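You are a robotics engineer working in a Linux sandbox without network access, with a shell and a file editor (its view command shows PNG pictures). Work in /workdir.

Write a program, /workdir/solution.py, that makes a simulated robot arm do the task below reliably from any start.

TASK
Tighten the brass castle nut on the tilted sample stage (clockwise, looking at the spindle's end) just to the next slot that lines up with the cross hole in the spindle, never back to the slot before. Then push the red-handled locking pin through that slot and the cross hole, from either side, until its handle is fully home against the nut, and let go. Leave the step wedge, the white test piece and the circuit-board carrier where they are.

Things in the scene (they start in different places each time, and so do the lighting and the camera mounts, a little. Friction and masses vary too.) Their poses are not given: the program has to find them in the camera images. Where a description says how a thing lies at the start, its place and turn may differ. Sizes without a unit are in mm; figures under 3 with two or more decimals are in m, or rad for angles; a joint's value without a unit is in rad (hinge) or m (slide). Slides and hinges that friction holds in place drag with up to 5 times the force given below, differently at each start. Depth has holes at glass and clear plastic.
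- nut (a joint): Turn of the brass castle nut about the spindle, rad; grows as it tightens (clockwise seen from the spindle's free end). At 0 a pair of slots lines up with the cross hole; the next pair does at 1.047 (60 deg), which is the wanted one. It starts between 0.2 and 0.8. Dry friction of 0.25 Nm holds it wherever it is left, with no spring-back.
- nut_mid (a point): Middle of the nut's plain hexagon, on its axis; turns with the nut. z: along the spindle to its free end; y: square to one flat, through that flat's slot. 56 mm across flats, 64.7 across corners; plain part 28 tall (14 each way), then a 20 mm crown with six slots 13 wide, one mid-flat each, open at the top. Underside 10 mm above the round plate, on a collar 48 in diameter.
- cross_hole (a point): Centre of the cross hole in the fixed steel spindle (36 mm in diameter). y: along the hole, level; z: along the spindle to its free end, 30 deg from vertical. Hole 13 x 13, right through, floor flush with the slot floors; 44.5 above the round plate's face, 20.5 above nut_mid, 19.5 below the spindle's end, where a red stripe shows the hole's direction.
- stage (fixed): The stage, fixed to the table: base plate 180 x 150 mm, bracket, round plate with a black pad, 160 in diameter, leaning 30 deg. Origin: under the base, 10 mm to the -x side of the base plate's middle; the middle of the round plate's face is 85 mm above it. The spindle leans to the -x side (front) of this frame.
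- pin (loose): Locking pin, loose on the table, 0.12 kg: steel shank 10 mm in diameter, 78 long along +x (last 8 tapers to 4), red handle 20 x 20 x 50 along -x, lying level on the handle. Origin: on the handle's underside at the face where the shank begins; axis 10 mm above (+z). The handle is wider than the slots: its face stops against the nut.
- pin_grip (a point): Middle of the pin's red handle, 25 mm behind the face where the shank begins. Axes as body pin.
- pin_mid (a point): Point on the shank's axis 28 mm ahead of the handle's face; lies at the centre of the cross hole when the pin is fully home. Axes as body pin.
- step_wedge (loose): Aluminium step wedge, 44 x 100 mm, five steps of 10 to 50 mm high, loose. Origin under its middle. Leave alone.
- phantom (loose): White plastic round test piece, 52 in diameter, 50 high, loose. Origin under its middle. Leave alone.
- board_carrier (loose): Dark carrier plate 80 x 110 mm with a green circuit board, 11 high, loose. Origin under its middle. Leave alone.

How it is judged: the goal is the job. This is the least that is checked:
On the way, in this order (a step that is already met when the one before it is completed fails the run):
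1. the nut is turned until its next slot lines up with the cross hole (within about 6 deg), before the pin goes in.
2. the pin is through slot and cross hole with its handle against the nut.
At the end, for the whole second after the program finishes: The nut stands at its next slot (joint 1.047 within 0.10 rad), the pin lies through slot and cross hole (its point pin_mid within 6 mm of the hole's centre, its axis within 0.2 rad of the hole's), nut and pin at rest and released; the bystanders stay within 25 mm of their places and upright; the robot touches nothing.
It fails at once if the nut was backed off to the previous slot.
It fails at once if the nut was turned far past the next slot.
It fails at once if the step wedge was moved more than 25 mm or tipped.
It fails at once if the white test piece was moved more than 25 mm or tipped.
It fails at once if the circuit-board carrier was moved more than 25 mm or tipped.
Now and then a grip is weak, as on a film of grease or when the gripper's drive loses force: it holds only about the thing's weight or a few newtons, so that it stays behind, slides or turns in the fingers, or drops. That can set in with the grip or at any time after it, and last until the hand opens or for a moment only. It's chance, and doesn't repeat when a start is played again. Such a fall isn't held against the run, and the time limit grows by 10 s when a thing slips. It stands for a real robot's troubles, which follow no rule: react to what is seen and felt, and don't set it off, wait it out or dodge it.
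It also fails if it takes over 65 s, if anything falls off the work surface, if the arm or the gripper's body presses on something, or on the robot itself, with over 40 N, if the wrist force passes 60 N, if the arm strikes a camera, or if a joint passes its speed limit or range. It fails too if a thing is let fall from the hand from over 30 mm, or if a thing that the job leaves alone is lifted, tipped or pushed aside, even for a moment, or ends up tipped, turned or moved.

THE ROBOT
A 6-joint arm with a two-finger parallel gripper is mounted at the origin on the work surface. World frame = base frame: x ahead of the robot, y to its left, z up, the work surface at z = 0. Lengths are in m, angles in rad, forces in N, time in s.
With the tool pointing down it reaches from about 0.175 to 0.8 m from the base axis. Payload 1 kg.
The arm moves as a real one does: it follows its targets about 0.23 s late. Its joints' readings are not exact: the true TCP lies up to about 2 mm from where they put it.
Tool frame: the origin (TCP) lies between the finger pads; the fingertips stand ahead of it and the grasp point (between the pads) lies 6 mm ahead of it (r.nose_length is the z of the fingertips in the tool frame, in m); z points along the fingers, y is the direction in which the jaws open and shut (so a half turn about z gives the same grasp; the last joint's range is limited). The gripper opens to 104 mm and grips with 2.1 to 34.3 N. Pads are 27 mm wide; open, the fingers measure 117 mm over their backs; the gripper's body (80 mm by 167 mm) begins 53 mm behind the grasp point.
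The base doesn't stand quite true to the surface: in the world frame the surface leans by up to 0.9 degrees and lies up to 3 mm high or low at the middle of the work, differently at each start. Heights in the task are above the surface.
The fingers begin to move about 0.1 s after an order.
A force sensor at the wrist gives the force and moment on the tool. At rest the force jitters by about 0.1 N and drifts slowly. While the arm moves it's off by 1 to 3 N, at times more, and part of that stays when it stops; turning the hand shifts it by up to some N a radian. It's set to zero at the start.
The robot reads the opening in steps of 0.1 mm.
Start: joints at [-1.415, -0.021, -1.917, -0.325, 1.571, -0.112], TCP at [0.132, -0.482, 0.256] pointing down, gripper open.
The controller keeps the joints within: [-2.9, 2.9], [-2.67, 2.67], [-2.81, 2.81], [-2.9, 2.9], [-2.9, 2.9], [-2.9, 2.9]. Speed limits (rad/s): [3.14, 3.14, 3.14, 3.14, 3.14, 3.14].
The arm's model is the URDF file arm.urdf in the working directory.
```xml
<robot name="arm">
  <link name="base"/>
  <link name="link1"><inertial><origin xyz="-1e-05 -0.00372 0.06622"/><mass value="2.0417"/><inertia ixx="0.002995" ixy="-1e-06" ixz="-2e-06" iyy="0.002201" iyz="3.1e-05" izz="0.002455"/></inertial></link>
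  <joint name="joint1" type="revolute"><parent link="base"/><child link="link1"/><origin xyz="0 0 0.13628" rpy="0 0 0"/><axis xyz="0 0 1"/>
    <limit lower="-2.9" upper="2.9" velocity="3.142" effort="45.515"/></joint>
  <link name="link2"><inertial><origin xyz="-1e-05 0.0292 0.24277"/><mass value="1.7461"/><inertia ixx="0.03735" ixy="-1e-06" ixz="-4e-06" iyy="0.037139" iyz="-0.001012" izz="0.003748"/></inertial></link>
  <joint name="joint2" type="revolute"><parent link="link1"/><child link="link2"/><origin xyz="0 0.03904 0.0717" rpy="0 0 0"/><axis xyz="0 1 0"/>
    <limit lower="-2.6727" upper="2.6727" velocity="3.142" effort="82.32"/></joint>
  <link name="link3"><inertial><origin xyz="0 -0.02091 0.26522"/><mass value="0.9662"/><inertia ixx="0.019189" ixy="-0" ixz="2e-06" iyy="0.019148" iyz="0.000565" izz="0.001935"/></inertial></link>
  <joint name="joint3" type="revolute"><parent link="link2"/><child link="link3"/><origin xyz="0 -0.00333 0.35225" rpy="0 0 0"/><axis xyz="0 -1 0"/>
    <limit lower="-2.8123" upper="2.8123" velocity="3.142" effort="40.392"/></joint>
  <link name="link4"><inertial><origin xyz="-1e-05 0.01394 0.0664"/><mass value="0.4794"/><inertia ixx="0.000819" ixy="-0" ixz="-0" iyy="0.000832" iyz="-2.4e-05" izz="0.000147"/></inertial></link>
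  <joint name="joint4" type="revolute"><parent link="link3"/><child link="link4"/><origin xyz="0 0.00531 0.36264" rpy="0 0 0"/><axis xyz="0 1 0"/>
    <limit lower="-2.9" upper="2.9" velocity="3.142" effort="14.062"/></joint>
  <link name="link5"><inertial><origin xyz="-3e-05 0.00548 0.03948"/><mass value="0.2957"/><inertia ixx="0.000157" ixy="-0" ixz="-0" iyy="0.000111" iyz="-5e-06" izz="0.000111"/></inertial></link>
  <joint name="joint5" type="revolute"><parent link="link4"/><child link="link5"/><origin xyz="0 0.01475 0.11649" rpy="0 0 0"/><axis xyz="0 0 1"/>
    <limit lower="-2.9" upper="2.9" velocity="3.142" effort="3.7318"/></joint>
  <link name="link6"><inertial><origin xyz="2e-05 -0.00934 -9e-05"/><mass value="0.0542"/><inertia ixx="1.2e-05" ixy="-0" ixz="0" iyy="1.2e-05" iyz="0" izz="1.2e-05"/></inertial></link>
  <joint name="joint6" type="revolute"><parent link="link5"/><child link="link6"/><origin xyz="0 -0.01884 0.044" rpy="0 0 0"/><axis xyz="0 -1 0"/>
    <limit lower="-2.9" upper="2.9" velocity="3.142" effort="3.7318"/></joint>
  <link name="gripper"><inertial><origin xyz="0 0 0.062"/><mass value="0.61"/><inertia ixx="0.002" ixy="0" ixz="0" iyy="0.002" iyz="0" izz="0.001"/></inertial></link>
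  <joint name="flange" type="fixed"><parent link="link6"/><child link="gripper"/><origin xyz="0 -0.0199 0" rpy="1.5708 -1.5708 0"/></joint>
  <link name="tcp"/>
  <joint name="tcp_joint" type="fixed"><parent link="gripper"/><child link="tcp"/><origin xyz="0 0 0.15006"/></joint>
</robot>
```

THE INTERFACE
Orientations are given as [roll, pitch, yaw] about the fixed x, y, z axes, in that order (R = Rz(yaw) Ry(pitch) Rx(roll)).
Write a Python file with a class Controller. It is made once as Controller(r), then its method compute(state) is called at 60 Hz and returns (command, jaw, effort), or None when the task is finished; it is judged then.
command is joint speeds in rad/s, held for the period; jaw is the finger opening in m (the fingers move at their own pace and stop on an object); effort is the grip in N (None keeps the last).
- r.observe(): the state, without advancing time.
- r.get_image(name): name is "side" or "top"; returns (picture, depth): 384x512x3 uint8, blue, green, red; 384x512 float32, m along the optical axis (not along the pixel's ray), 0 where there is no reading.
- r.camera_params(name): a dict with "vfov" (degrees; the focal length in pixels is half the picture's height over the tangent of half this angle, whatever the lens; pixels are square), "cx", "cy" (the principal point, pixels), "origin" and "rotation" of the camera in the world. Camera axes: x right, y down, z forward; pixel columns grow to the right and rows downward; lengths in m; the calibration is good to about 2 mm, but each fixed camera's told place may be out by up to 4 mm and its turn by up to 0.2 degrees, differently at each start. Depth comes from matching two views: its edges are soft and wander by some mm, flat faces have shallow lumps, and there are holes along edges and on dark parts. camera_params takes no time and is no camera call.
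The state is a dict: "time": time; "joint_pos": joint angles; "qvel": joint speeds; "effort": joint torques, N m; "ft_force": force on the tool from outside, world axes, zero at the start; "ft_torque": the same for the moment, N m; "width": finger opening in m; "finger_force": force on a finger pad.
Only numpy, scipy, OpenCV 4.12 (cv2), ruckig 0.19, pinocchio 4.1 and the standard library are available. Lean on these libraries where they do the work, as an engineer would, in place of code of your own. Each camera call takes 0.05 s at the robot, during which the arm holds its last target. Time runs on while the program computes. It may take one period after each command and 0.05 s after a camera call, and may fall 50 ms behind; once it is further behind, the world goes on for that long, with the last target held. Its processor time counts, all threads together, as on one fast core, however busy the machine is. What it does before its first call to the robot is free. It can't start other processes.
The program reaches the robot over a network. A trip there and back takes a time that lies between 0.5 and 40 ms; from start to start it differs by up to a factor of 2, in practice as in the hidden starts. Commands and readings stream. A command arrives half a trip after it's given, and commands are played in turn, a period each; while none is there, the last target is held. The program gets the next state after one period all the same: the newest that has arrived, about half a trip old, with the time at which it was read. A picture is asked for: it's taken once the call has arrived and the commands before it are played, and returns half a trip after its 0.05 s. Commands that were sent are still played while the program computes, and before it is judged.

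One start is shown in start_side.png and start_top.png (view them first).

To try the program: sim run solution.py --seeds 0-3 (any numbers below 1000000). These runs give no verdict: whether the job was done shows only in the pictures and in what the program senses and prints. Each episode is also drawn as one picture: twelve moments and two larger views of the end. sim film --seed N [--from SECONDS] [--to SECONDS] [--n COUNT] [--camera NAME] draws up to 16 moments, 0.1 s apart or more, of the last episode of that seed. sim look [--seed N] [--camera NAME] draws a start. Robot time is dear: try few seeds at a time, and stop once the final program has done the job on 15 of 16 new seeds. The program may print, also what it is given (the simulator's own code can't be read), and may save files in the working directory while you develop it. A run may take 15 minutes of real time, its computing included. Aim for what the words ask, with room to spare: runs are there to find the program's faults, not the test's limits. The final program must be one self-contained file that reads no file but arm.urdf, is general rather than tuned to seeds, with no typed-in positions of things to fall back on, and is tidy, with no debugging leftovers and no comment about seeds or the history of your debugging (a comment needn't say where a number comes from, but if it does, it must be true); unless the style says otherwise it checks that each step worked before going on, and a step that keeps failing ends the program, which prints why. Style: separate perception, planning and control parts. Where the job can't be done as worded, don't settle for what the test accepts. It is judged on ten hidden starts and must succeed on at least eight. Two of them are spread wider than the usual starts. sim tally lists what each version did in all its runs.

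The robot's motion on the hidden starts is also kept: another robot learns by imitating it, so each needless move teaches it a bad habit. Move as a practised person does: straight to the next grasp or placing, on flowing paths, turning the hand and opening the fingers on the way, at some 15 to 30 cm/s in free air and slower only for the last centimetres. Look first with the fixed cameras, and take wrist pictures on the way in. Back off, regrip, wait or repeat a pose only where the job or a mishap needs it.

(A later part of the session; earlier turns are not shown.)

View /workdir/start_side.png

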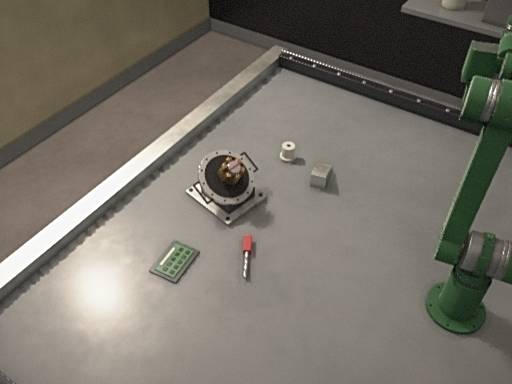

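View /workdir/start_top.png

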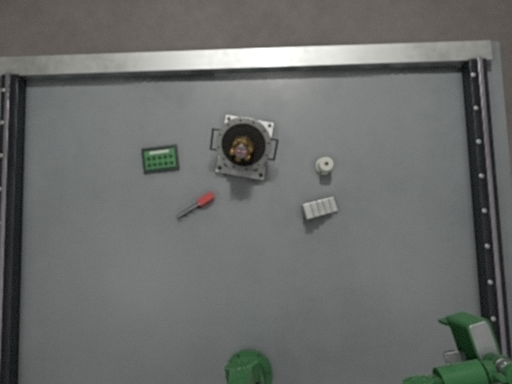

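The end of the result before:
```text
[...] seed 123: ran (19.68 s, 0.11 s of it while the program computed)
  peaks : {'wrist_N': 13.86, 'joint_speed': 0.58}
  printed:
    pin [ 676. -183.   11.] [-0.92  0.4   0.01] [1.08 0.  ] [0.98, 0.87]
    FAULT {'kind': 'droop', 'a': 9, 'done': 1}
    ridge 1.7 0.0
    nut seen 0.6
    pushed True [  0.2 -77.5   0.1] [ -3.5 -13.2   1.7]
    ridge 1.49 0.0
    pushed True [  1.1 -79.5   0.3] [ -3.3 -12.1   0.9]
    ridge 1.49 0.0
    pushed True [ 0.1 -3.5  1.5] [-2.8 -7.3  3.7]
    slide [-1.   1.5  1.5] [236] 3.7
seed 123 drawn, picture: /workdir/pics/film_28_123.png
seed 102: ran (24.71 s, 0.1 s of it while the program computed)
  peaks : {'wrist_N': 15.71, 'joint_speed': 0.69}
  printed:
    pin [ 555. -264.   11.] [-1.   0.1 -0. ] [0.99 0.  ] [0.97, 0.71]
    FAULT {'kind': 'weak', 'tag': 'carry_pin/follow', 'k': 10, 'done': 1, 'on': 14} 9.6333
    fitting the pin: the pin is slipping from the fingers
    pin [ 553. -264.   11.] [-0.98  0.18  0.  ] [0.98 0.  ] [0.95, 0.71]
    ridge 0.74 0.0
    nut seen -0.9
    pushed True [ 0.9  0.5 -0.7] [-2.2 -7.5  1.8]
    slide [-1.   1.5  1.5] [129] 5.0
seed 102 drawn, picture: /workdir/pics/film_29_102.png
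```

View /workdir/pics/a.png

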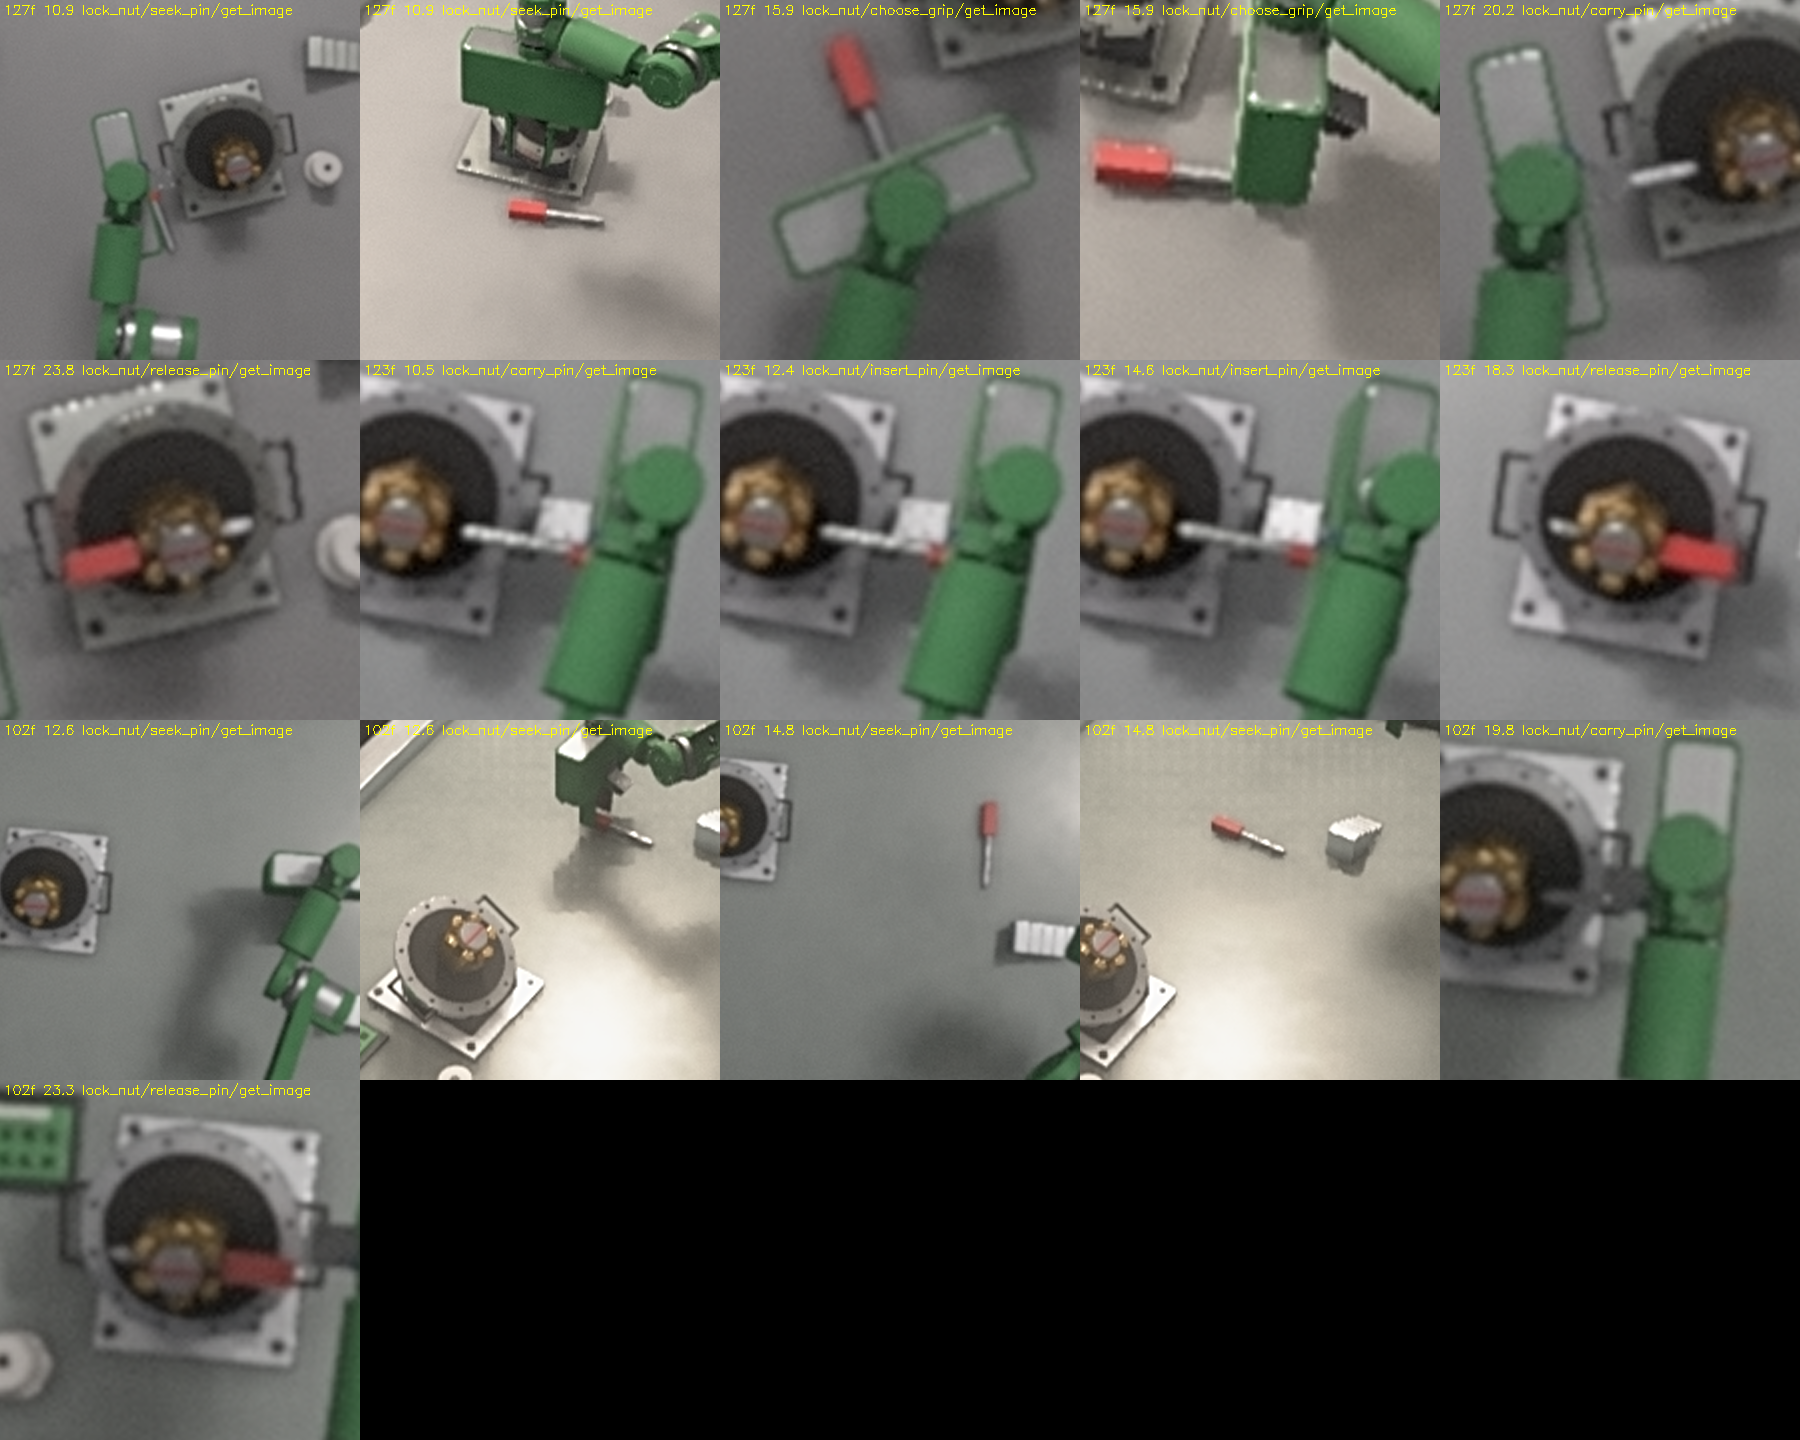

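```bash
cd /workdir; cat > dev/t9.py <<'E'
import pickle,sys,glob
sys.path[:0]=['.','dev'];import solution as S;from solution import *
np.set_printoptions(precision=2,suppress=True,linewidth=220,floatmode='fixed')
def tens(v,pin,up):
    F=pin.frame(up);G=grid(np.arange(.032,.095,.002),np.arange(-.014,.0141,.002)).reshape(-1,15,2)
    P=pin.centre+G@F[:,:2].T
    a,b=np.gradient(np.log(np.maximum(v.sample(v.grey,P),0)+10));z=((b-1j*a)**2)*~v.hidden(P)
    return z.sum(),abs(z).sum()
for f in sorted(glob.glob('dev/s?.pkl')+glob.glob('dev/logs/1??*')):
    D=pickle.load(open(f,'rb'))
    V=[View(Camera(D[n+'_p']),*D[n][0]) for n in('top','side')] if 'top' in D else [View(Camera(D['params'][x[0]]),*x[3]) for x in D['im'][:2]]
    st=find_stage(V);p=find_pin(V,st);T=np.array([tens(v,p,st.up) for v in V])
    print(f,np.degrees(np.angle(T[:,0]))/2,abs(T[:,0])/T[:,1].real,T[:,1].real)
E
bash dev/build.sh; python3 dev/t9.py
```

```text
dev/logs/1.pkl [ 0.88 -0.98] [0.95 0.90] [5.36 7.94]
dev/logs/101f.pkl [1.54 3.82] [0.89 0.62] [7.84 3.12]
dev/logs/102f.pkl [3.00 0.52] [0.94 0.75] [ 5.31 11.36]
dev/logs/110.pkl [-1.16 53.58] [0.99 0.32] [9.98 4.66]
dev/logs/116f.pkl [-4.35  3.29] [0.86 0.74] [1.81 4.46]
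dev/logs/123f.pkl [ 0.32 -5.86] [0.83 0.87] [ 7.81 24.15]
dev/logs/127f.pkl [ 0.20 -1.53] [0.88 0.94] [ 5.31 15.22]
dev/s0.pkl [-1.52 -0.31] [0.94 0.79] [12.80 10.24]
dev/s1.pkl [ 0.56 -1.46] [0.95 0.90] [5.32 8.01]
dev/s2.pkl [-0.93  0.17] [0.88 0.89] [11.19 16.56]
dev/s3.pkl [-0.81 -0.85] [0.91 0.93] [1.64 5.03]
dev/s4.pkl [ 0.18 -2.00] [0.86 0.92] [2.17 7.77]
dev/s5.pkl [-0.23 -4.20] [0.96 0.82] [4.11 3.39]
dev/s6.pkl [-2.55 -1.50] [0.94 0.94] [10.90 19.03]
dev/s7.pkl [ 0.43 -1.95] [0.84 0.91] [9.86 5.44]
```

```bash
cd /workdir; python3 - <<'E'
import sys;sys.path.insert(0,'dev');from ed import *
P2.sub("def tip_is_missing",'''def align_with_shank(views, pin, up):
    """Refine the pin's heading from the direction of the edges along its shank."""
    frame = pin.frame(up)
    along, across = np.arange(0.032, 0.095, 0.002), np.linspace(-0.014, 0.014, 15)
    points = pin.centre + grid(along, across).reshape(len(along), -1, 2) @ frame[:, :2].T
    for view in views:
        rise_along, rise_across = np.gradient(view.log_grey(points))
        edges = (rise_across - 1j * rise_along) ** 2
        angle = np.angle(edges.sum()) / 2
        if view.hidden(points).mean() < 0.1 and abs(edges.sum()) > 0.8 * np.abs(edges).sum() and abs(angle) < 0.15:
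            return Pin(pin.centre, turn(frame[:, 2], angle) @ pin.axis)
    return pin


def tip_is_missing''')
P2.sub("    return pin if ahead > behind else Pin(pin.centre, -pin.axis)","    return align_with_shank(views, Pin(pin.centre, pin.axis * np.sign(ahead - behind)), stage.up)")
P2.sub("np.log(np.maximum(view.sample(view.grey, points), 0) + 10)","view.log_grey(points)")
P2.sub("np.log(np.maximum(top.sample(top.grey, points), 0) + 10)","top.log_grey(points)")
P1.sub("    def hidden(",'''    def log_grey(self, points):
        return np.log(np.maximum(self.sample(self.grey, points), 0) + 10)

    def hidden(''')
P1.sub("if not view.hidden(points).any()]","if view.hidden(points).mean() < 0.03]")
P1.sub('JobFailed("the nut is not to be seen")','Mishap("the nut is not to be seen")')
P1.sub('JobFailed("too few','Mishap("too few')
P1.sub("def side_entered",'''def laid_flat(stage, pin):
    """The pin as it lies once it is let down onto the table."""
    return Pin(pin.centre + stage.up * (HANDLE_WIDTH / 2 - stage.height(pin.centre)),
               unit(pin.axis - stage.up * (pin.axis @ stage.up)))


def side_entered''')
P4.sub("self.pin = grip.pin(arm.pose)","self.pin = laid_flat(self.stage, grip.pin(arm.pose))")
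P4.sub('''        self.cameras = {name: Camera(robot.camera_params(name)) for name in ("top", "side")}
        self.stage =''','''        self.cameras = self.stage =''')
P4.sub("self.pin = self.bystanders = self.planner","self.pin = self.planner")
P4.sub("        yield\n        views = self.look()\n",'''        yield
        self.cameras = {name: Camera(self.robot.camera_params(name)) for name in ("top", "side")}
        views = self.look()
''')
P4.sub("        self.bystanders = bystander_points","        bystanders = bystander_points");P4.sub("self.stage, self.bystanders)","self.stage, bystanders)")
P4.sub('''            if dragged > 0.012 or left < -0.013 or self.pin_lost():
''','''            unsupported = left > SHANK_LENGTH - 0.016
            if dragged > 0.012 or left < -0.013 or self.pin_lost() or (unsupported and arm.weak_time > 0.1):
''')
P4.sub("            if self.pin_lost() or tip_is_missing(","            if self.pin_slipping() or tip_is_missing(")
P4.sub("lambda _: self.pin_lost() or arm.weak_time > 0.25","lambda _: self.pin_slipping()")
P4.sub("    def carry_pin",'''    def pin_slipping(self):
        return self.pin_lost() or self.arm.weak_time > 0.25

    def carry_pin''')
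E
cat > dev/build.sh <<'E'
cd /workdir; cat dev/p0_head.py dev/p1_perc.py dev/p2_pin.py dev/p3_plan.py dev/p4_ctrl.py > dev/full.py; grep -v VERBOSE dev/full.py > solution.py; cat dev/full.py dev/rec.py $1 > dev/run.py
E
bash dev/build.sh; wc solution.py; awk 'length>110{print FNR": "length}' solution.py | tr '\n' ' '; sed -n '/^def depth_inside/,/^# -* planning/p' solution.py
```

```bash
cd /workdir; sed -n '/^# -* control/,$p' solution.py
```

```text
 1390  7406 64235 solution.py
399: 131 471: 115 516: 113 812: 122 824: 119 884: 115 887: 116 897: 114 941: 114 1105: 122 1201: 119 1222: 114 1243: 123 1298: 118 1325: 114 1338: 116 1351: 113 def depth_inside(camera, corners, pixels):
    """How far each pixel lies inside the outline of a convex body, in pixels."""
    flat = camera.project(corners)
    hull = flat[cv2.convexHull(flat.astype(np.float32), returnPoints=False).ravel()]
    edges = np.roll(hull, -1, axis=0) - hull
    inward = edges[:, ::-1] * [-1, 1] / np.linalg.norm(edges, axis=1)[:, None]
    return (inward @ pixels.T - (hull * inward).sum(axis=1)[:, None]).min(axis=0)


def handle_corners(pin, up):
    return pin.centre + HANDLE_CORNERS @ pin.frame(up).T


def nut_corners(stage):
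    angles = np.linspace(0, 2 * np.pi, 12, endpoint=False)
    ring = NUT_RADIUS * np.c_[np.cos(angles), np.sin(angles)] @ stage.plate[:, :2].T
    return np.vstack([stage.on_spindle(height) + ring for height in (0.010, SPINDLE_HEIGHT)])


class RedPatch:
    """The pixels round the handle in one view: the share of red in each, and which of them are
    open to sight, not being covered by the hand's boxes, the nut or anything else."""

    def __init__(self, view, stage, point, hand=()):
        camera = self.camera = view.camera
        pixels = camera.project(point).round().astype(int) + grid(*[np.arange(-20, 21)] * 2)
        self.pixels = np.clip(pixels, 0, [511, 383])
        red = view.red[self.pixels[:, 1], self.pixels[:, 0]]
        beyond = meet_plane(camera.origin, camera.rays(self.pixels), point, camera.rotation[:, 2])
        self.open = ~view.hidden(beyond[None])[0]
        for corners in (nut_corners(stage), *hand):
            if np.linalg.norm(corners.mean(axis=0) - camera.origin) < np.linalg.norm(point - camera.origin):
                self.open &= depth_inside(camera, corners, self.pixels) < -0.5
        stripe = stage.on_spindle(SPINDLE_HEIGHT) + grid([-0.003, 0.003], [-SPINDLE_RADIUS, SPINDLE_RADIUS]) @ stage.plate[:, :2].T
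        off_stripe = depth_inside(camera, stripe, self.pixels) < -1.5
        self.open &= off_stripe
        is_red = view.is_red[self.pixels[:, 1], self.pixels[:, 0]] & off_stripe
        self.area = is_red.sum()
        full = np.percentile(red[is_red], 70) if self.area >= 4 else np.inf
        self.share = np.clip(1.2 * red / full - 0.1, 0, 1) * off_stripe

    def errors(self, corners, leeway=0.0):
        """Red outside the handle's outline, and want of red inside it, beyond some leeway in pixels."""
        inside = depth_inside(self.camera, corners, self.pixels)
        most, least = (0.5 + 0.5 * np.tanh(0.8 * (inside + margin)) for margin in (leeway, -leeway))
        return np.maximum(self.share - most, 0) + np.minimum(self.share - least, 0) * self.open

    def seen(self, corners):
        """The share of the handle's outline that shows red."""
        return np.mean(self.share[depth_inside(self.camera, corners, self.pixels) > 0.5] > 0.4)


def handle_slide(views, stage, pin, hand=(), leeway=0.0):
    """How far the handle is ahead of where `pin` has it; None if it is not on that line."""
    patches = [RedPatch(view, stage, pin.centre, hand) for view in views]
    corners, frame = handle_corners(pin, stage.up), pin.frame(stage.up)

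    def misfit(shift):
        errors = [patch.errors(corners + frame @ shift, leeway) for patch in patches]
        return np.sum(np.square(errors)) + 200 * abs(shift[0])

    shift = min(grid(np.arange(-0.036, 0.016, 0.003), [0], [0]), key=misfit)
    shift = min(shift + grid(np.arange(-0.003, 0.0031, 0.001), *[[-0.0015, 0, 0.0015]] * 2), key=misfit)
    area = sum(patch.area for patch in patches)
    return shift[0] if misfit(shift) - 200 * abs(shift[0]) < 0.1 * area + 5 else None


def red_blob(view):
    """World point of the largest red patch over the work area, or None."""
    _, labels, stats, middles = cv2.connectedComponentsWithStats(view.is_red.astype(np.uint8))
    for label in 1 + np.argsort(-stats[1:, cv2.CC_STAT_AREA]):
        if stats[label, cv2.CC_STAT_AREA] < 40:
            break
        depths = view.depth[(labels == label) & (view.depth > 0)]
        if len(depths):
            point = view.camera.origin + view.camera.rays(middles[label]) * np.median(depths)
            if in_work_area(point[None])[0] and -0.03 < point[2] < 0.2:
                return point
    return None


def shank_score(view, pin):
    """How clearly the view has the same thin rod all along the place of the shank.
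    A hidden place scores between a bare one and a rod."""
    across = unit(np.cross(pin.axis, pin.centre - view.camera.origin))
    along = np.linspace(HANDLE_LENGTH / 2 + 0.008, TIP_AHEAD - 0.008, 15)
    offsets = np.linspace(-0.009, 0.009, 9)
    points = pin.centre + pin.axis * along[:, None, None] + across * offsets[:, None]
    if view.hidden(points).mean() > 0.3:
        return 0.2
    level = view.log_grey(points)
    thirds = level.reshape(3, -1, len(offsets)).mean(axis=1)
    ridges = thirds - np.linspace(thirds[:, 0], thirds[:, -1], len(offsets), axis=1)
    return max((ridges * np.roll(ridges, 1, axis=0)).mean(axis=1).min(), 0) ** 0.25


def align_with_shank(views, pin, up):
    """Refine the pin's heading from the direction of the edges along its shank."""
    frame = pin.frame(up)
    along, across = np.arange(0.032, 0.095, 0.002), np.linspace(-0.014, 0.014, 15)
    points = pin.centre + grid(along, across).reshape(len(along), -1, 2) @ frame[:, :2].T
    for view in views:
        rise_along, rise_across = np.gradient(view.log_grey(points))
        edges = (rise_across - 1j * rise_along) ** 2
        angle = np.angle(edges.sum()) / 2
        if view.hidden(points).mean() < 0.1 and abs(edges.sum()) > 0.8 * np.abs(edges).sum() and abs(angle) < 0.15:
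            return Pin(pin.centre, turn(frame[:, 2], angle) @ pin.axis)
    return pin


def tip_is_missing(top, pin):
    """Whether the black pad is seen bare where this pin's tip should lie over it."""
    along = TIP_AHEAD - np.linspace(0.003, 0.011, 5)
    offsets = np.linspace(-0.012, 0.012, 17)
    points = pin.centre + pin.axis * along[:, None, None] + unit(np.cross(EZ, pin.axis)) * offsets[:, None]
    level = top.log_grey(points)
    ridge = (level[:, 6:-6] - np.maximum(level[:, :-12], level[:, 12:])).max(axis=1).mean()
    return ridge < 0.22 and top.hidden(points).mean() < 0.3


def find_pin(views, stage, least_seen=0.5):
    """The pose of the pin, or None if no camera sees the given share of its handle."""
    rough = next((point for point in map(red_blob, views) if point is not None), None)
    if rough is None:
        return None
    on_table = stage.height(rough) < 0.035
    rough = rough - stage.up * HANDLE_WIDTH / 2
    patches = [RedPatch(view, stage, rough) for view in views]
    patches = [patch for patch in patches if patch.area >= 15]
    if not patches:
        return None
    height, height_give, slope_give = ((HANDLE_WIDTH / 2, 0.001, 0.01) if on_table
                                       else (stage.height(rough), 0.01, 0.3))

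    def pose(x):
        return Pin(x[:3], stage.table @ turn(EZ, x[3]) @ turn(EY, x[4]) @ EX)

    def residuals(x):
        pin = pose(x)
        expected = [(stage.height(pin.centre) - height) / height_give, x[4] / slope_give]
        corners = handle_corners(pin, stage.up)
        return np.concatenate([patch.errors(corners) for patch in patches] + [expected])

    start = min((np.r_[rough, yaw, 0] for yaw in np.arange(0, np.pi, 0.3)),
                key=lambda x: np.sum(residuals(x) ** 2))
    fit = least_squares(residuals, start, method="lm", xtol=1e-4, ftol=1e-4, max_nfev=120).x
    pin = pose(fit)
    if max(patch.seen(handle_corners(pin, stage.up)) for patch in patches) < least_seen:
        return None
    if side_entered(stage, pin):
        return pin_in_line(stage, side_entered(stage, pin), abs((pin.centre - stage.centre) @ stage.plate[:, 1]))
    axes = [turn(stage.up, angle) @ pin.axis for angle in np.radians([-4, -2, 0, 2, 4])]
    ahead, behind = (max(sum(shank_score(view, Pin(pin.centre, way * axis)) for view in views)
                         for axis in axes) for way in (1, -1))
    if abs(ahead - behind) < 0.08:
        return None
    return align_with_shank(views, Pin(pin.centre, pin.axis * np.sign(ahead - behind)), stage.up)


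def stage_points(stage):
    """Points over the stage's surface."""
    def discs(radius, heights, step):
        return np.array([[r * np.cos(a), r * np.sin(a), h] for h in heights
                         for r in np.arange(radius, 0, -2 * step)
                         for a in np.arange(0, 2 * np.pi, step / r)])

    def rim(low, high, step):
        flat = grid(*[np.linspace(a, b, int((b - a) / step) + 2) for a, b in zip(low[:2], high[:2])])
        flat = flat[(np.isclose(flat, low[:2]) | np.isclose(flat, high[:2])).any(axis=1)]
        return np.vstack([np.c_[flat, np.full(len(flat), z)] for z in (low[2], high[2])])

    tilted = np.vstack([discs(PLATE_RADIUS, (-0.012, 0.003), 0.008), rim(*CARRY_HANDLES, 0.008),
                        discs(NUT_RADIUS, np.linspace(0.010, NUT_TOP, 6), 0.007),
                        discs(SPINDLE_RADIUS, [SPINDLE_HEIGHT], 0.007)])
    level = rim(*BASE_PLATE, 0.008) - EZ * PLATE_HEIGHT
    return stage.centre + np.vstack([tilted @ stage.plate.T, level @ stage.base.T])


def bystander_points(top, stage, pin):
    """Points on whatever else stands on the table, from the top camera's depth."""
    plane = table_plane(top)
    points, pixels = top.cloud()
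    heights, valid = np.zeros((2,) + top.depth.shape, np.float32)
    heights[pixels], valid[pixels] = points[:, 2] - points[:, :2] @ plane[:2] - plane[2], 1
    smooth = cv2.blur(heights, (3, 3)) / np.maximum(cv2.blur(valid, (3, 3)), 0.1)
    solid = cv2.morphologyEx((smooth > 0.008).astype(np.uint8), cv2.MORPH_OPEN, np.ones((5, 5)))
    local = (points - stage.centre) @ stage.base
    on_stage = ((local > BASE_PLATE[0] - 0.016) & (local < BASE_PLATE[1] + 0.016))[:, :2].all(axis=1)
    on_stage |= (np.abs(local[:, :2]) < CARRY_HANDLES[1, :2] + 0.028).all(axis=1)
    on_pin = (pin.distance(points) < 0.030) & (smooth[pixels] < 0.028)
    other = in_work_area(points) & ~on_stage & ~on_pin & (smooth[pixels] < 0.07)
    solid[pixels[0][~other], pixels[1][~other]] = 0
    # Slivers are the fringes of stage and pin. The rest is grown, as low rims barely show in depth.
    solid = cv2.dilate(cv2.morphologyEx(solid, cv2.MORPH_OPEN, np.ones((5, 5))), np.ones((5, 5)))
    keep = (solid[pixels] > 0) & other & (pixels[0] % 2 == 0) & (pixels[1] % 2 == 0)
    points = points[keep]
    points[:, 2] += np.maximum(smooth[pixels][keep], 0.006) - stage.height(points)
    return points


# -------------------------------------------------------------------- planning
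```

```text
# --------------------------------------------------------------------- control

START_JOINTS = np.array([-1.415, -0.021, -1.917, -0.325, 1.571, -0.112])
JOINT_SPEED = 2.5
FULL_GRIP = 34.0
FIRM_GRIP = 24.0
COLLISION_FORCE = 20.0
NUT_TOLERANCE = 0.085
SLIDE_TOLERANCE = 0.006
HOME_TOLERANCE = 0.004


class Arm:
    """Drives the hand to `target`. Its moves are generators that yield once a period."""

    def __init__(self, kinematics, state):
        self.kinematics = kinematics
        # The servos start out aiming at the nominal pose; the readings differ by the gears' play.
        nominal = np.abs(state["joint_pos"] - START_JOINTS).max() < 0.015
        self.joints = START_JOINTS if nominal else np.array(state["joint_pos"])
        self.target = kinematics.pose(self.joints)
        self.sent = deque([self.target] * LAG_PERIODS, LAG_PERIODS)
        self.lagging = self.expected = self.target
        self.jaw, self.effort = state["width"], FULL_GRIP
        self.forces, self.widths, self.poses = deque(maxlen=8), deque(maxlen=4), deque(maxlen=10)
        self.force_zero, self.weak_time = np.zeros(3), 0.0
        self.sense(state)

    def sense(self, state):
        self.pose = self.kinematics.pose(np.array(state["joint_pos"]))
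        self.width, self.squeeze = state["width"], state["finger_force"]
        self.weak_time = self.weak_time + DT if self.squeeze < FIRM_GRIP else 0.0
        self.forces.append(state["ft_force"])
        self.widths.append(self.width)
        self.poses.append(self.pose)
        self.force = np.mean(list(self.forces)[-2:], axis=0) - self.force_zero

    def command(self):
        wanted = np.clip(self.kinematics.joints(self.target, self.joints), 0.03 - JOINT_RANGE, JOINT_RANGE - 0.03)
        speeds = (wanted - self.joints) / DT
        speeds /= max(1.0, np.abs(speeds).max() / JOINT_SPEED)
        self.joints = self.joints + speeds * DT
        self.lagging = self.lagging + LAG_SMOOTHING * (self.sent[0] - self.lagging)
        self.expected = self.expected + LAG_SMOOTHING * (self.lagging - self.expected)
        self.sent.append(self.target)
        return speeds, self.jaw, self.effort

    @property
    def speed(self):
        return np.linalg.norm((self.poses[-1] - self.poses[0])[:3]) / (DT * max(len(self.poses) - 1, 1))

    def tare(self):
        self.force_zero = np.mean(self.forces, axis=0)
        self.force = np.zeros(3)

    def give(self, mobility=0.0003, dead_band=1.5):
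        """The shift in one period with which the hand yields to the force on it."""
        size = np.linalg.norm(self.force)
        return self.force * (max(size - dead_band, 0) / max(size, 1e-6) * mobility * DT)

    def follow(self, path, watch=None, within=0.004):
        """Play a path until the hand is near its end. `watch` is given the share played;
        if it returns True the hand stops short, and the result is False."""
        for step in range(len(path) + 45):
            self.target = path[min(step, len(path) - 1)]
            yield
            if np.linalg.norm(self.force) > COLLISION_FORCE:
                yield from self.recoil()
                raise Mishap("the hand bumped into something")
            if watch and watch(step / len(path)):
                yield from self.brake(path[min(step, len(path) - 1):])
                return False
            if step >= len(path) - 1 and np.linalg.norm((self.pose - self.target)[:3]) < within:
                break
        return True

    def move(self, goal, speed=CRUISE, **options):
        return (yield from self.follow(lay_path(self.target, [Leg(goal, speed)]), **options))

    def brake(self, path):
        """Come to rest along the rest of a path."""
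        for step in np.cumsum(np.linspace(1, 0, 15)):
            self.target = np.array([np.interp(step, np.arange(len(path)), column) for column in path.T])
            yield

    def recoil(self):
        """Take the target back to where the hand was just before a contact, and a little more."""
        start, goal = self.target, moved(self.poses[0], unit(self.force) * 0.005)
        for share in np.r_[np.linspace(0.2, 1, 5), np.ones(20)]:
            self.target = start + (goal - start) * share
            yield

    def ease_off(self):
        """Bring the target back to where the hand is, so that it no longer presses."""
        start, goal = self.target, np.r_[self.pose[:3], self.target[3:]]
        for share in np.r_[np.linspace(0.25, 1, 4), np.ones(4)]:
            self.target = start + (goal - start) * share
            yield

    def rest(self):
        for _ in range(40):
            yield
            if self.speed < 0.02 and np.ptp(self.widths) < 0.001:
                return

    def touch_down(self):
        """Lower the fingertips until they feel the table, and lift them just off it."""
        yield from self.rest()
        self.tare()
        for _ in range(60):
            self.target = moved(self.target, -EZ * 0.012 * DT)
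            yield
            if self.force[2] > 2.5:
                break
        self.target = np.r_[self.pose[:3] + EZ * 0.002, self.target[3:]]
        for _ in range(20):
            yield

    def close(self):
        """Close the fingers, gently at first, letting the hand centre itself on the thing."""
        self.tare()
        self.jaw, self.effort = 0.0, 15.0
        for _ in range(120):
            yield
            self.target = moved(self.target, self.give())
            stopped = np.ptp(self.widths) < 0.0003 and (self.squeeze > 1 or self.width < 0.003)
            if stopped and np.linalg.norm(self.force) < 12:
                break
        self.effort = FULL_GRIP
        for _ in range(18):
            yield
            self.target = moved(self.target, self.give())
            if self.squeeze > FIRM_GRIP:
                break

    def open(self, opening):
        """Open the fingers and wait until they are free of the thing."""
        free = min(self.width + 0.004, opening - 0.002)
        self.jaw, self.effort = opening, FULL_GRIP
        for _ in range(60):
            yield
            if self.width > free:
                return
        raise JobFailed("the fingers do not open")


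class Job:
    """The steps of the job; each checks its result and raises Mishap if it did not work."""

    def __init__(self, robot, arm):
        self.robot, self.arm = robot, arm
        self.cameras = self.stage = self.pin = self.planner = self.nut_angle = None
        self.held = self.rest_place = None
        self.centring = []
        self.shift = np.zeros(3)

    def run(self):
        yield from self.keep_trying("finding the parts", self.survey, 3)
        yield from self.keep_trying("turning the nut", self.tighten_nut, 5)
        yield from self.keep_trying("fitting the pin", self.lock_nut, 6)

    def keep_trying(self, name, step, tries):
        for _ in range(tries):
            try:
                return (yield from step())
            except Mishap as mishap:
                reason = mishap
                print(f"{name}: {reason}")
        raise JobFailed(f"{name} failed {tries} times, last because {reason}")

    def view(self, name):
        return View(self.cameras[name], *self.robot.get_image(name))

    def look(self):
        return [self.view(name) for name in self.cameras]

    def survey(self):
        yield
        self.cameras = {name: Camera(self.robot.camera_params(name)) for name in ("top", "side")}
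        views = self.look()
        self.stage = find_stage(views)
        self.nut_angle, self.pin = find_nut_angle(views, self.stage), find_pin(views, self.stage)
        if self.nut_angle is None or self.pin is None:
            raise Mishap("the nut or the pin is not to be seen")
        bystanders = bystander_points(views[0], self.stage, self.pin)
        self.planner = Planner(self.arm.kinematics, self.stage, bystanders)

    def way_out(self):
        """The direction in which the hand leaves its place: along the spindle if it is at the nut."""
        at_nut = np.linalg.norm(self.arm.target[:3] - self.stage.on_spindle(NUT_GRIP_HEIGHT)) < 0.04
        return self.stage.plate[:, 2] if at_nut else EZ

    # The nut

    def tighten_nut(self):
        arm, spindle = self.arm, self.stage.plate[:, 2]
        way = self.planner.nut_way(arm.target, self.nut_angle)
        pose = nut_grip(self.stage, self.nut_angle, way)
        arm.jaw = NUT_OPENING
        if np.linalg.norm((arm.target - pose)[:3]) < 0.012:
            yield from arm.move(pose, within=0.002)
        else:
            yield from arm.follow(self.planner.route(arm.target, pose, NUT_OPENING, leave=self.way_out(), arrive=spindle),
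                                  within=0.006)
        yield from arm.close()
        try:
            if not NUT_FLATS - 0.002 < arm.width < NUT_FLATS + 0.006:
                raise Mishap("the fingers did not close on the nut's flats")
            yield from self.turn_nut(nut_grip(self.stage, SLOT_PITCH, way)[5])
        except Mishap:
            yield from arm.open(NUT_OPENING)
            raise
        yield from arm.open(NUT_OPENING)
        self.correct_frame()

    def turn_nut(self, lined_up):
        """Turn the gripped nut to the slot. The hand's own turn gives the nut's, less the slack
        that shows in the opening when the nut pries the fingers apart."""
        arm = self.arm
        start = arm.target
        yaws = lay_path(start, [Leg(moved(start, yaw=lined_up - start[5]), turn_speed=0.8)])[:, 5]
        way, lead = np.sign(start[5] - lined_up), 0.0
        for step in range(len(yaws) + 120):
            slack = nut_slack(arm.width)
            nut_yaw = arm.pose[5] + way * slack
            self.nut_angle = SLOT_PITCH - (nut_yaw - lined_up)
            if slack > 0.17 and step > 20:
                yield from self.stop_turning(nut_yaw)
                raise Mishap("the nut pried the fingers apart")
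            if slack < 0.02:
                self.centring.append((arm.pose[:3], hand_rotation(arm.pose)[:, 1]))
            if step >= len(yaws) and abs(nut_yaw - lined_up) < 0.008:
                return
            # Lead by as much as the nut trails the hand's targets under the load.
            lead += 0.1 * (np.clip(nut_yaw - arm.expected[5], -0.25, 0.25) - lead)
            arm.target = moved(arm.target, arm.give())
            arm.target[5] = yaws[min(step, len(yaws) - 1)] - lead
            yield
        if abs(nut_yaw - lined_up) > 0.025:
            raise Mishap("the nut did not get to the slot")

    def stop_turning(self, yaw):
        """Ease the hand back to the nut's angle."""
        arm = self.arm
        start = arm.target
        arm.jaw = NUT_OPENING
        for share in np.linspace(0, 1, 18):
            arm.target = moved(start, yaw=(yaw - start[5]) * share)
            yield

    def correct_frame(self):
        """Shift all that the cameras saw by what the jaws felt of the nut's true place."""
        if not self.centring:
            return
        points, jaws = map(np.array, zip(*self.centring))
        self.centring = []
        misses = np.einsum("nk,nk->n", points - self.stage.centre, jaws)
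        weight = 1 / (0.0005 * np.sqrt(len(misses)))
        trust = 1 / np.array([0.0027, 0.0027, 0.0018])
        shift = np.linalg.lstsq(np.vstack([jaws * weight, np.diag(trust)]),
                                np.r_[misses * weight, -self.shift * trust], rcond=None)[0]
        self.shift = self.shift + shift
        self.stage.centre = self.stage.centre + shift
        self.planner.obstacles = self.planner.obstacles + shift
        for camera in self.cameras.values():
            camera.origin = camera.origin + shift
        if self.pin:
            self.pin = Pin(self.pin.centre + shift, self.pin.axis)

    # The pin

    def lock_nut(self):
        if self.held:
            yield from self.put_pin_back()
        if abs(self.nut_angle - SLOT_PITCH) > NUT_TOLERANCE:
            yield from self.tighten_nut()
        if self.pin is None:
            yield from self.seek_pin()
        side = side_entered(self.stage, self.pin)
        if side:
            way = 1 if hand_rotation(self.arm.target)[:, 0] @ self.pin.axis > 0 else -1
            grip = yield from self.take_pin(table_grip(0.0, 0.0, way), self.pin)
        else:
            grip, side = yield from self.choose_grip()
            grip = yield from self.take_pin(grip, self.pin)
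            yield from self.carry_pin(grip, side)
        yield from self.insert_pin(grip, side)
        yield from self.release_pin(side)

    def seek_pin(self):
        """Find the pin again, swinging the arm out of the cameras' way if need be."""
        arm = self.arm
        for swing, least_seen in ((0.0, 0.8), (0.4, 0.7), (0.4, 0.5), (-1.2, 0.5)):
            if swing:
                goal = arm.target.copy()
                goal[:3] = turn(EZ, -swing) @ goal[:3]
                goal[:2] *= min(1.0, 0.5 / np.linalg.norm(goal[:2]))
                goal[2:] = TRAVEL_HEIGHT + 0.02, 0.0, 0.0, goal[5] - swing
                yield from arm.follow(self.planner.route(arm.target, goal, arm.jaw, leave=self.way_out()), within=0.02)
            yield from arm.rest()
            self.pin = find_pin(self.look(), self.stage, least_seen)
            if self.pin:
                return
        raise JobFailed("the pin is not to be seen")

    def choose_grip(self):
        """A grip and a side for inserting; first draws a hemmed-in pin into the open."""
        arm, planner = self.arm, self.planner
        choice = planner.insertion_grip(arm.target, self.pin)
        if choice:
            return choice
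        clearing = planner.clearing_move(arm.target, self.pin)
        if clearing is None:
            choice = planner.insertion_grip(arm.target, self.pin, needed=-0.003)
        else:
            grip, shift = clearing
            grip = yield from self.take_pin(grip, self.pin)
            yield from arm.move(moved(arm.target, shift + EZ * 0.002), 0.15)
            self.pin = laid_flat(self.stage, grip.pin(arm.pose))
            slide = handle_slide(self.look(), self.stage, self.pin, hand_corners(arm.pose, arm.width), leeway=0.7)
            self.held = None
            yield from arm.open(PIN_OPENING)
            if slide is None or abs(slide) > SLIDE_TOLERANCE:
                yield from self.seek_pin()
            choice = planner.insertion_grip(arm.target, self.pin, needed=0.002)
        if choice is None:
            raise Mishap("there is no room to grip the pin's handle")
        return choice

    def take_pin(self, grip, pin):
        """Go to the pin and close on it. Returns the grip as it turned out."""
        arm, up = self.arm, self.stage.up

        def narrow_fingers(share):
            if share > NARROWING_SHARE:
                arm.jaw = PIN_OPENING

        self.pin = None
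        if self.stage.height(pin.centre) < HANDLE_WIDTH:
            self.rest_place = grip.pose(pin, up), pin
        path = self.planner.route(arm.target, grip.pose(pin, up), PIN_OPENING, leave=self.way_out(), first_opening=arm.jaw)
        yield from arm.follow(path, narrow_fingers, within=0.003)
        on_shank = grip.ahead > HANDLE_LENGTH / 2
        if on_shank:
            yield from arm.touch_down()
        for _ in range(3):
            yield from arm.close()
            taken = grip.as_taken(arm.pose, pin, up)
            fits = abs(arm.width - (SHANK_WIDTH if on_shank else HANDLE_WIDTH)) < 0.0025
            if fits and arm.squeeze > FIRM_GRIP:
                self.held = taken
                return taken
            yield from arm.open(PIN_OPENING)
            if not fits:
                raise Mishap("the fingers missed the pin")
        raise Mishap("the grip on the pin stays weak")

    def pin_lost(self):
        return abs(self.arm.width - HANDLE_WIDTH) > 0.003

    def pin_slipping(self):
        return self.pin_lost() or self.arm.weak_time > 0.25

    def carry_pin(self, grip, side):
        """Bring the pin in front of the slot, and see that pin and nut are still as they should be."""
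        arm = self.arm
        ready = grip.pose(pin_in_line(self.stage, side, STAND_OFF), self.stage.up)
        path = self.planner.route(arm.target, ready, HANDLE_WIDTH, grip)
        if not (yield from arm.follow(path, lambda _: self.pin_slipping())):
            raise Mishap("the pin is slipping from the fingers")
        top = self.view("top")
        yield
        if tip_is_missing(top, grip.pin(arm.pose)):
            raise Mishap("the pin has moved in the fingers")
        angle = find_nut_angle([top], self.stage)
        if angle is not None and abs(wrap(angle, SLOT_PITCH)) > NUT_TOLERANCE:
            self.nut_angle = SLOT_PITCH + wrap(angle, SLOT_PITCH)
            raise Mishap("the nut is not at the slot")

    def put_pin_back(self):
        """Lay the pin down where it lay, if it is still in the fingers."""
        arm, grip = self.arm, self.held

        def slacken_at_table(_):
            if self.stage.height(arm.pose[:3]) < 0.035:
                arm.effort = 6.0
            return is_empty()

        def is_empty(_=None):
            return arm.width < 0.004

        yield from arm.rest()
        pose, place = self.rest_place
        if not is_empty() and np.linalg.norm((arm.target - pose)[:2]) > 0.015:
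            down = self.planner.way_down(pose, place)
            path = self.planner.route(arm.target, moved(pose, down * 0.11 / down[2]), HANDLE_WIDTH, grip, arrive=down)
            yield from arm.follow(path, is_empty, within=0.03)
        if not is_empty():
            try:
                yield from arm.move(pose, 0.09, watch=slacken_at_table, within=0.008)
                yield from arm.ease_off()
            except Mishap:
                pass  # The pin has met the table early; it can be let go there.
        self.held = None
        yield from arm.open(PIN_OPENING)

    def insert_pin(self, grip, side):
        """Push the pin right through. If it will not go, draw it back and aim again."""
        arm, up = self.arm, self.stage.up
        ready, through = (pin_in_line(self.stage, side, distance) for distance in (STAND_OFF, HOME_DISTANCE))
        nearly_through = pin_in_line(self.stage, side, HOME_DISTANCE + 0.006)
        inward = through.axis
        arm.tare()
        for tries_left in (2, 1, 0):
            home = grip.pose(through, up)
            stalled = yield from self.push_pin(home, inward)
            left = (home - arm.pose)[:3] @ inward
            yield from arm.ease_off()
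            if stalled and -0.005 < left < 0.008:
                return
            if left < 0.030 and not tip_is_missing(self.view("top"), nearly_through):
                return
            yield from arm.move(moved(arm.target, inward * (left + HOME_DISTANCE - STAND_OFF)), 0.1, within=0.002)
            if self.pin_slipping() or tip_is_missing(self.view("top"), grip.pin(arm.pose)):
                raise Mishap("the pin has moved in the fingers")
            if tries_left and stalled and left > SHANK_LENGTH - 0.016:
                # A tip that stops at the nut's flat droops; one that gets to the spindle is too high.
                grip = replace(grip, lean=grip.lean + (0.075 if left > SHANK_LENGTH - 0.007 else -0.05))
                yield from arm.move(grip.pose(ready, up), within=0.0015)
        raise Mishap("the pin does not go in")

    def push_pin(self, home, inward):
        """Push along the hole, yielding sideways. Returns True when the hand has stalled, and
        False when it drags on against a load, passes home or loses the pin."""
        arm = self.arm
        marks = [0.0, 0.012, SHANK_LENGTH - 0.026, SHANK_LENGTH - 0.018, SHANK_LENGTH + 0.002, SHANK_LENGTH + 0.008]
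        speeds = [0.02, 0.08, 0.08, 0.035, 0.035, 0.06]
        speed, dragged, stalled = 0.0, 0.0, 0
        for _ in range(360):
            left, push = (home - arm.pose)[:3] @ inward, -arm.force @ inward
            at_home = left < 0.008
            limit = 10.0 if at_home else 15.0
            wanted = np.interp((home - arm.target)[:3] @ inward, marks, speeds)
            wanted *= np.clip(1 - max(push - 1.5, 0) / limit, -1, 1)
            speed += np.clip(wanted - speed, -0.02, 0.008)
            sideways = arm.give(0.0006, 1.0)
            arm.target = moved(arm.target, inward * (speed * DT - sideways @ inward) + sideways)
            stalled = stalled + 1 if push > limit / 2 and arm.speed < 0.005 else 0
            dragged += arm.speed * DT * (left > 0.010 and push > 1.5 + np.linalg.norm(arm.force + inward * push))
            if stalled > (3 if at_home else 12 if left > SHANK_LENGTH - 0.016 else 30):
                return True
            unsupported = left > SHANK_LENGTH - 0.016
            if dragged > 0.012 or left < -0.013 or self.pin_lost() or (unsupported and arm.weak_time > 0.1):
                return False
            yield
        return True

    def release_pin(self, side):
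        """Let go, draw back out of the cameras' way and see that the handle is against the nut."""
        arm = self.arm
        self.held = None
        yield from arm.open(PIN_OPENING)
        yield from arm.move(moved(arm.target, self.stage.plate[:, 1] * side * 0.11 + EZ * 0.06), within=0.01)
        top, home = self.view("top"), pin_in_line(self.stage, side, HOME_DISTANCE)
        slide = handle_slide([top], self.stage, home, hand_corners(arm.pose, arm.width))
        if slide is None and tip_is_missing(top, home):
            raise Mishap("the pin is not in the hole")
        if slide is not None and slide < -HOME_TOLERANCE:
            self.pin = pin_in_line(self.stage, side, HOME_DISTANCE - slide)
            raise Mishap("the pin is not fully home")


class Controller:
    def __init__(self, r):
        self.arm = Arm(Kinematics(), r.observe())
        self.job = Job(r, self.arm)
        self.steps = self.job.run()

    def compute(self, state):
        self.arm.sense(state)
        try:
            next(self.steps)
        except StopIteration:
            return None
        except JobFailed as reason:
            print(f"Stopped: {reason}")
            return None
        return self.arm.command()
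```

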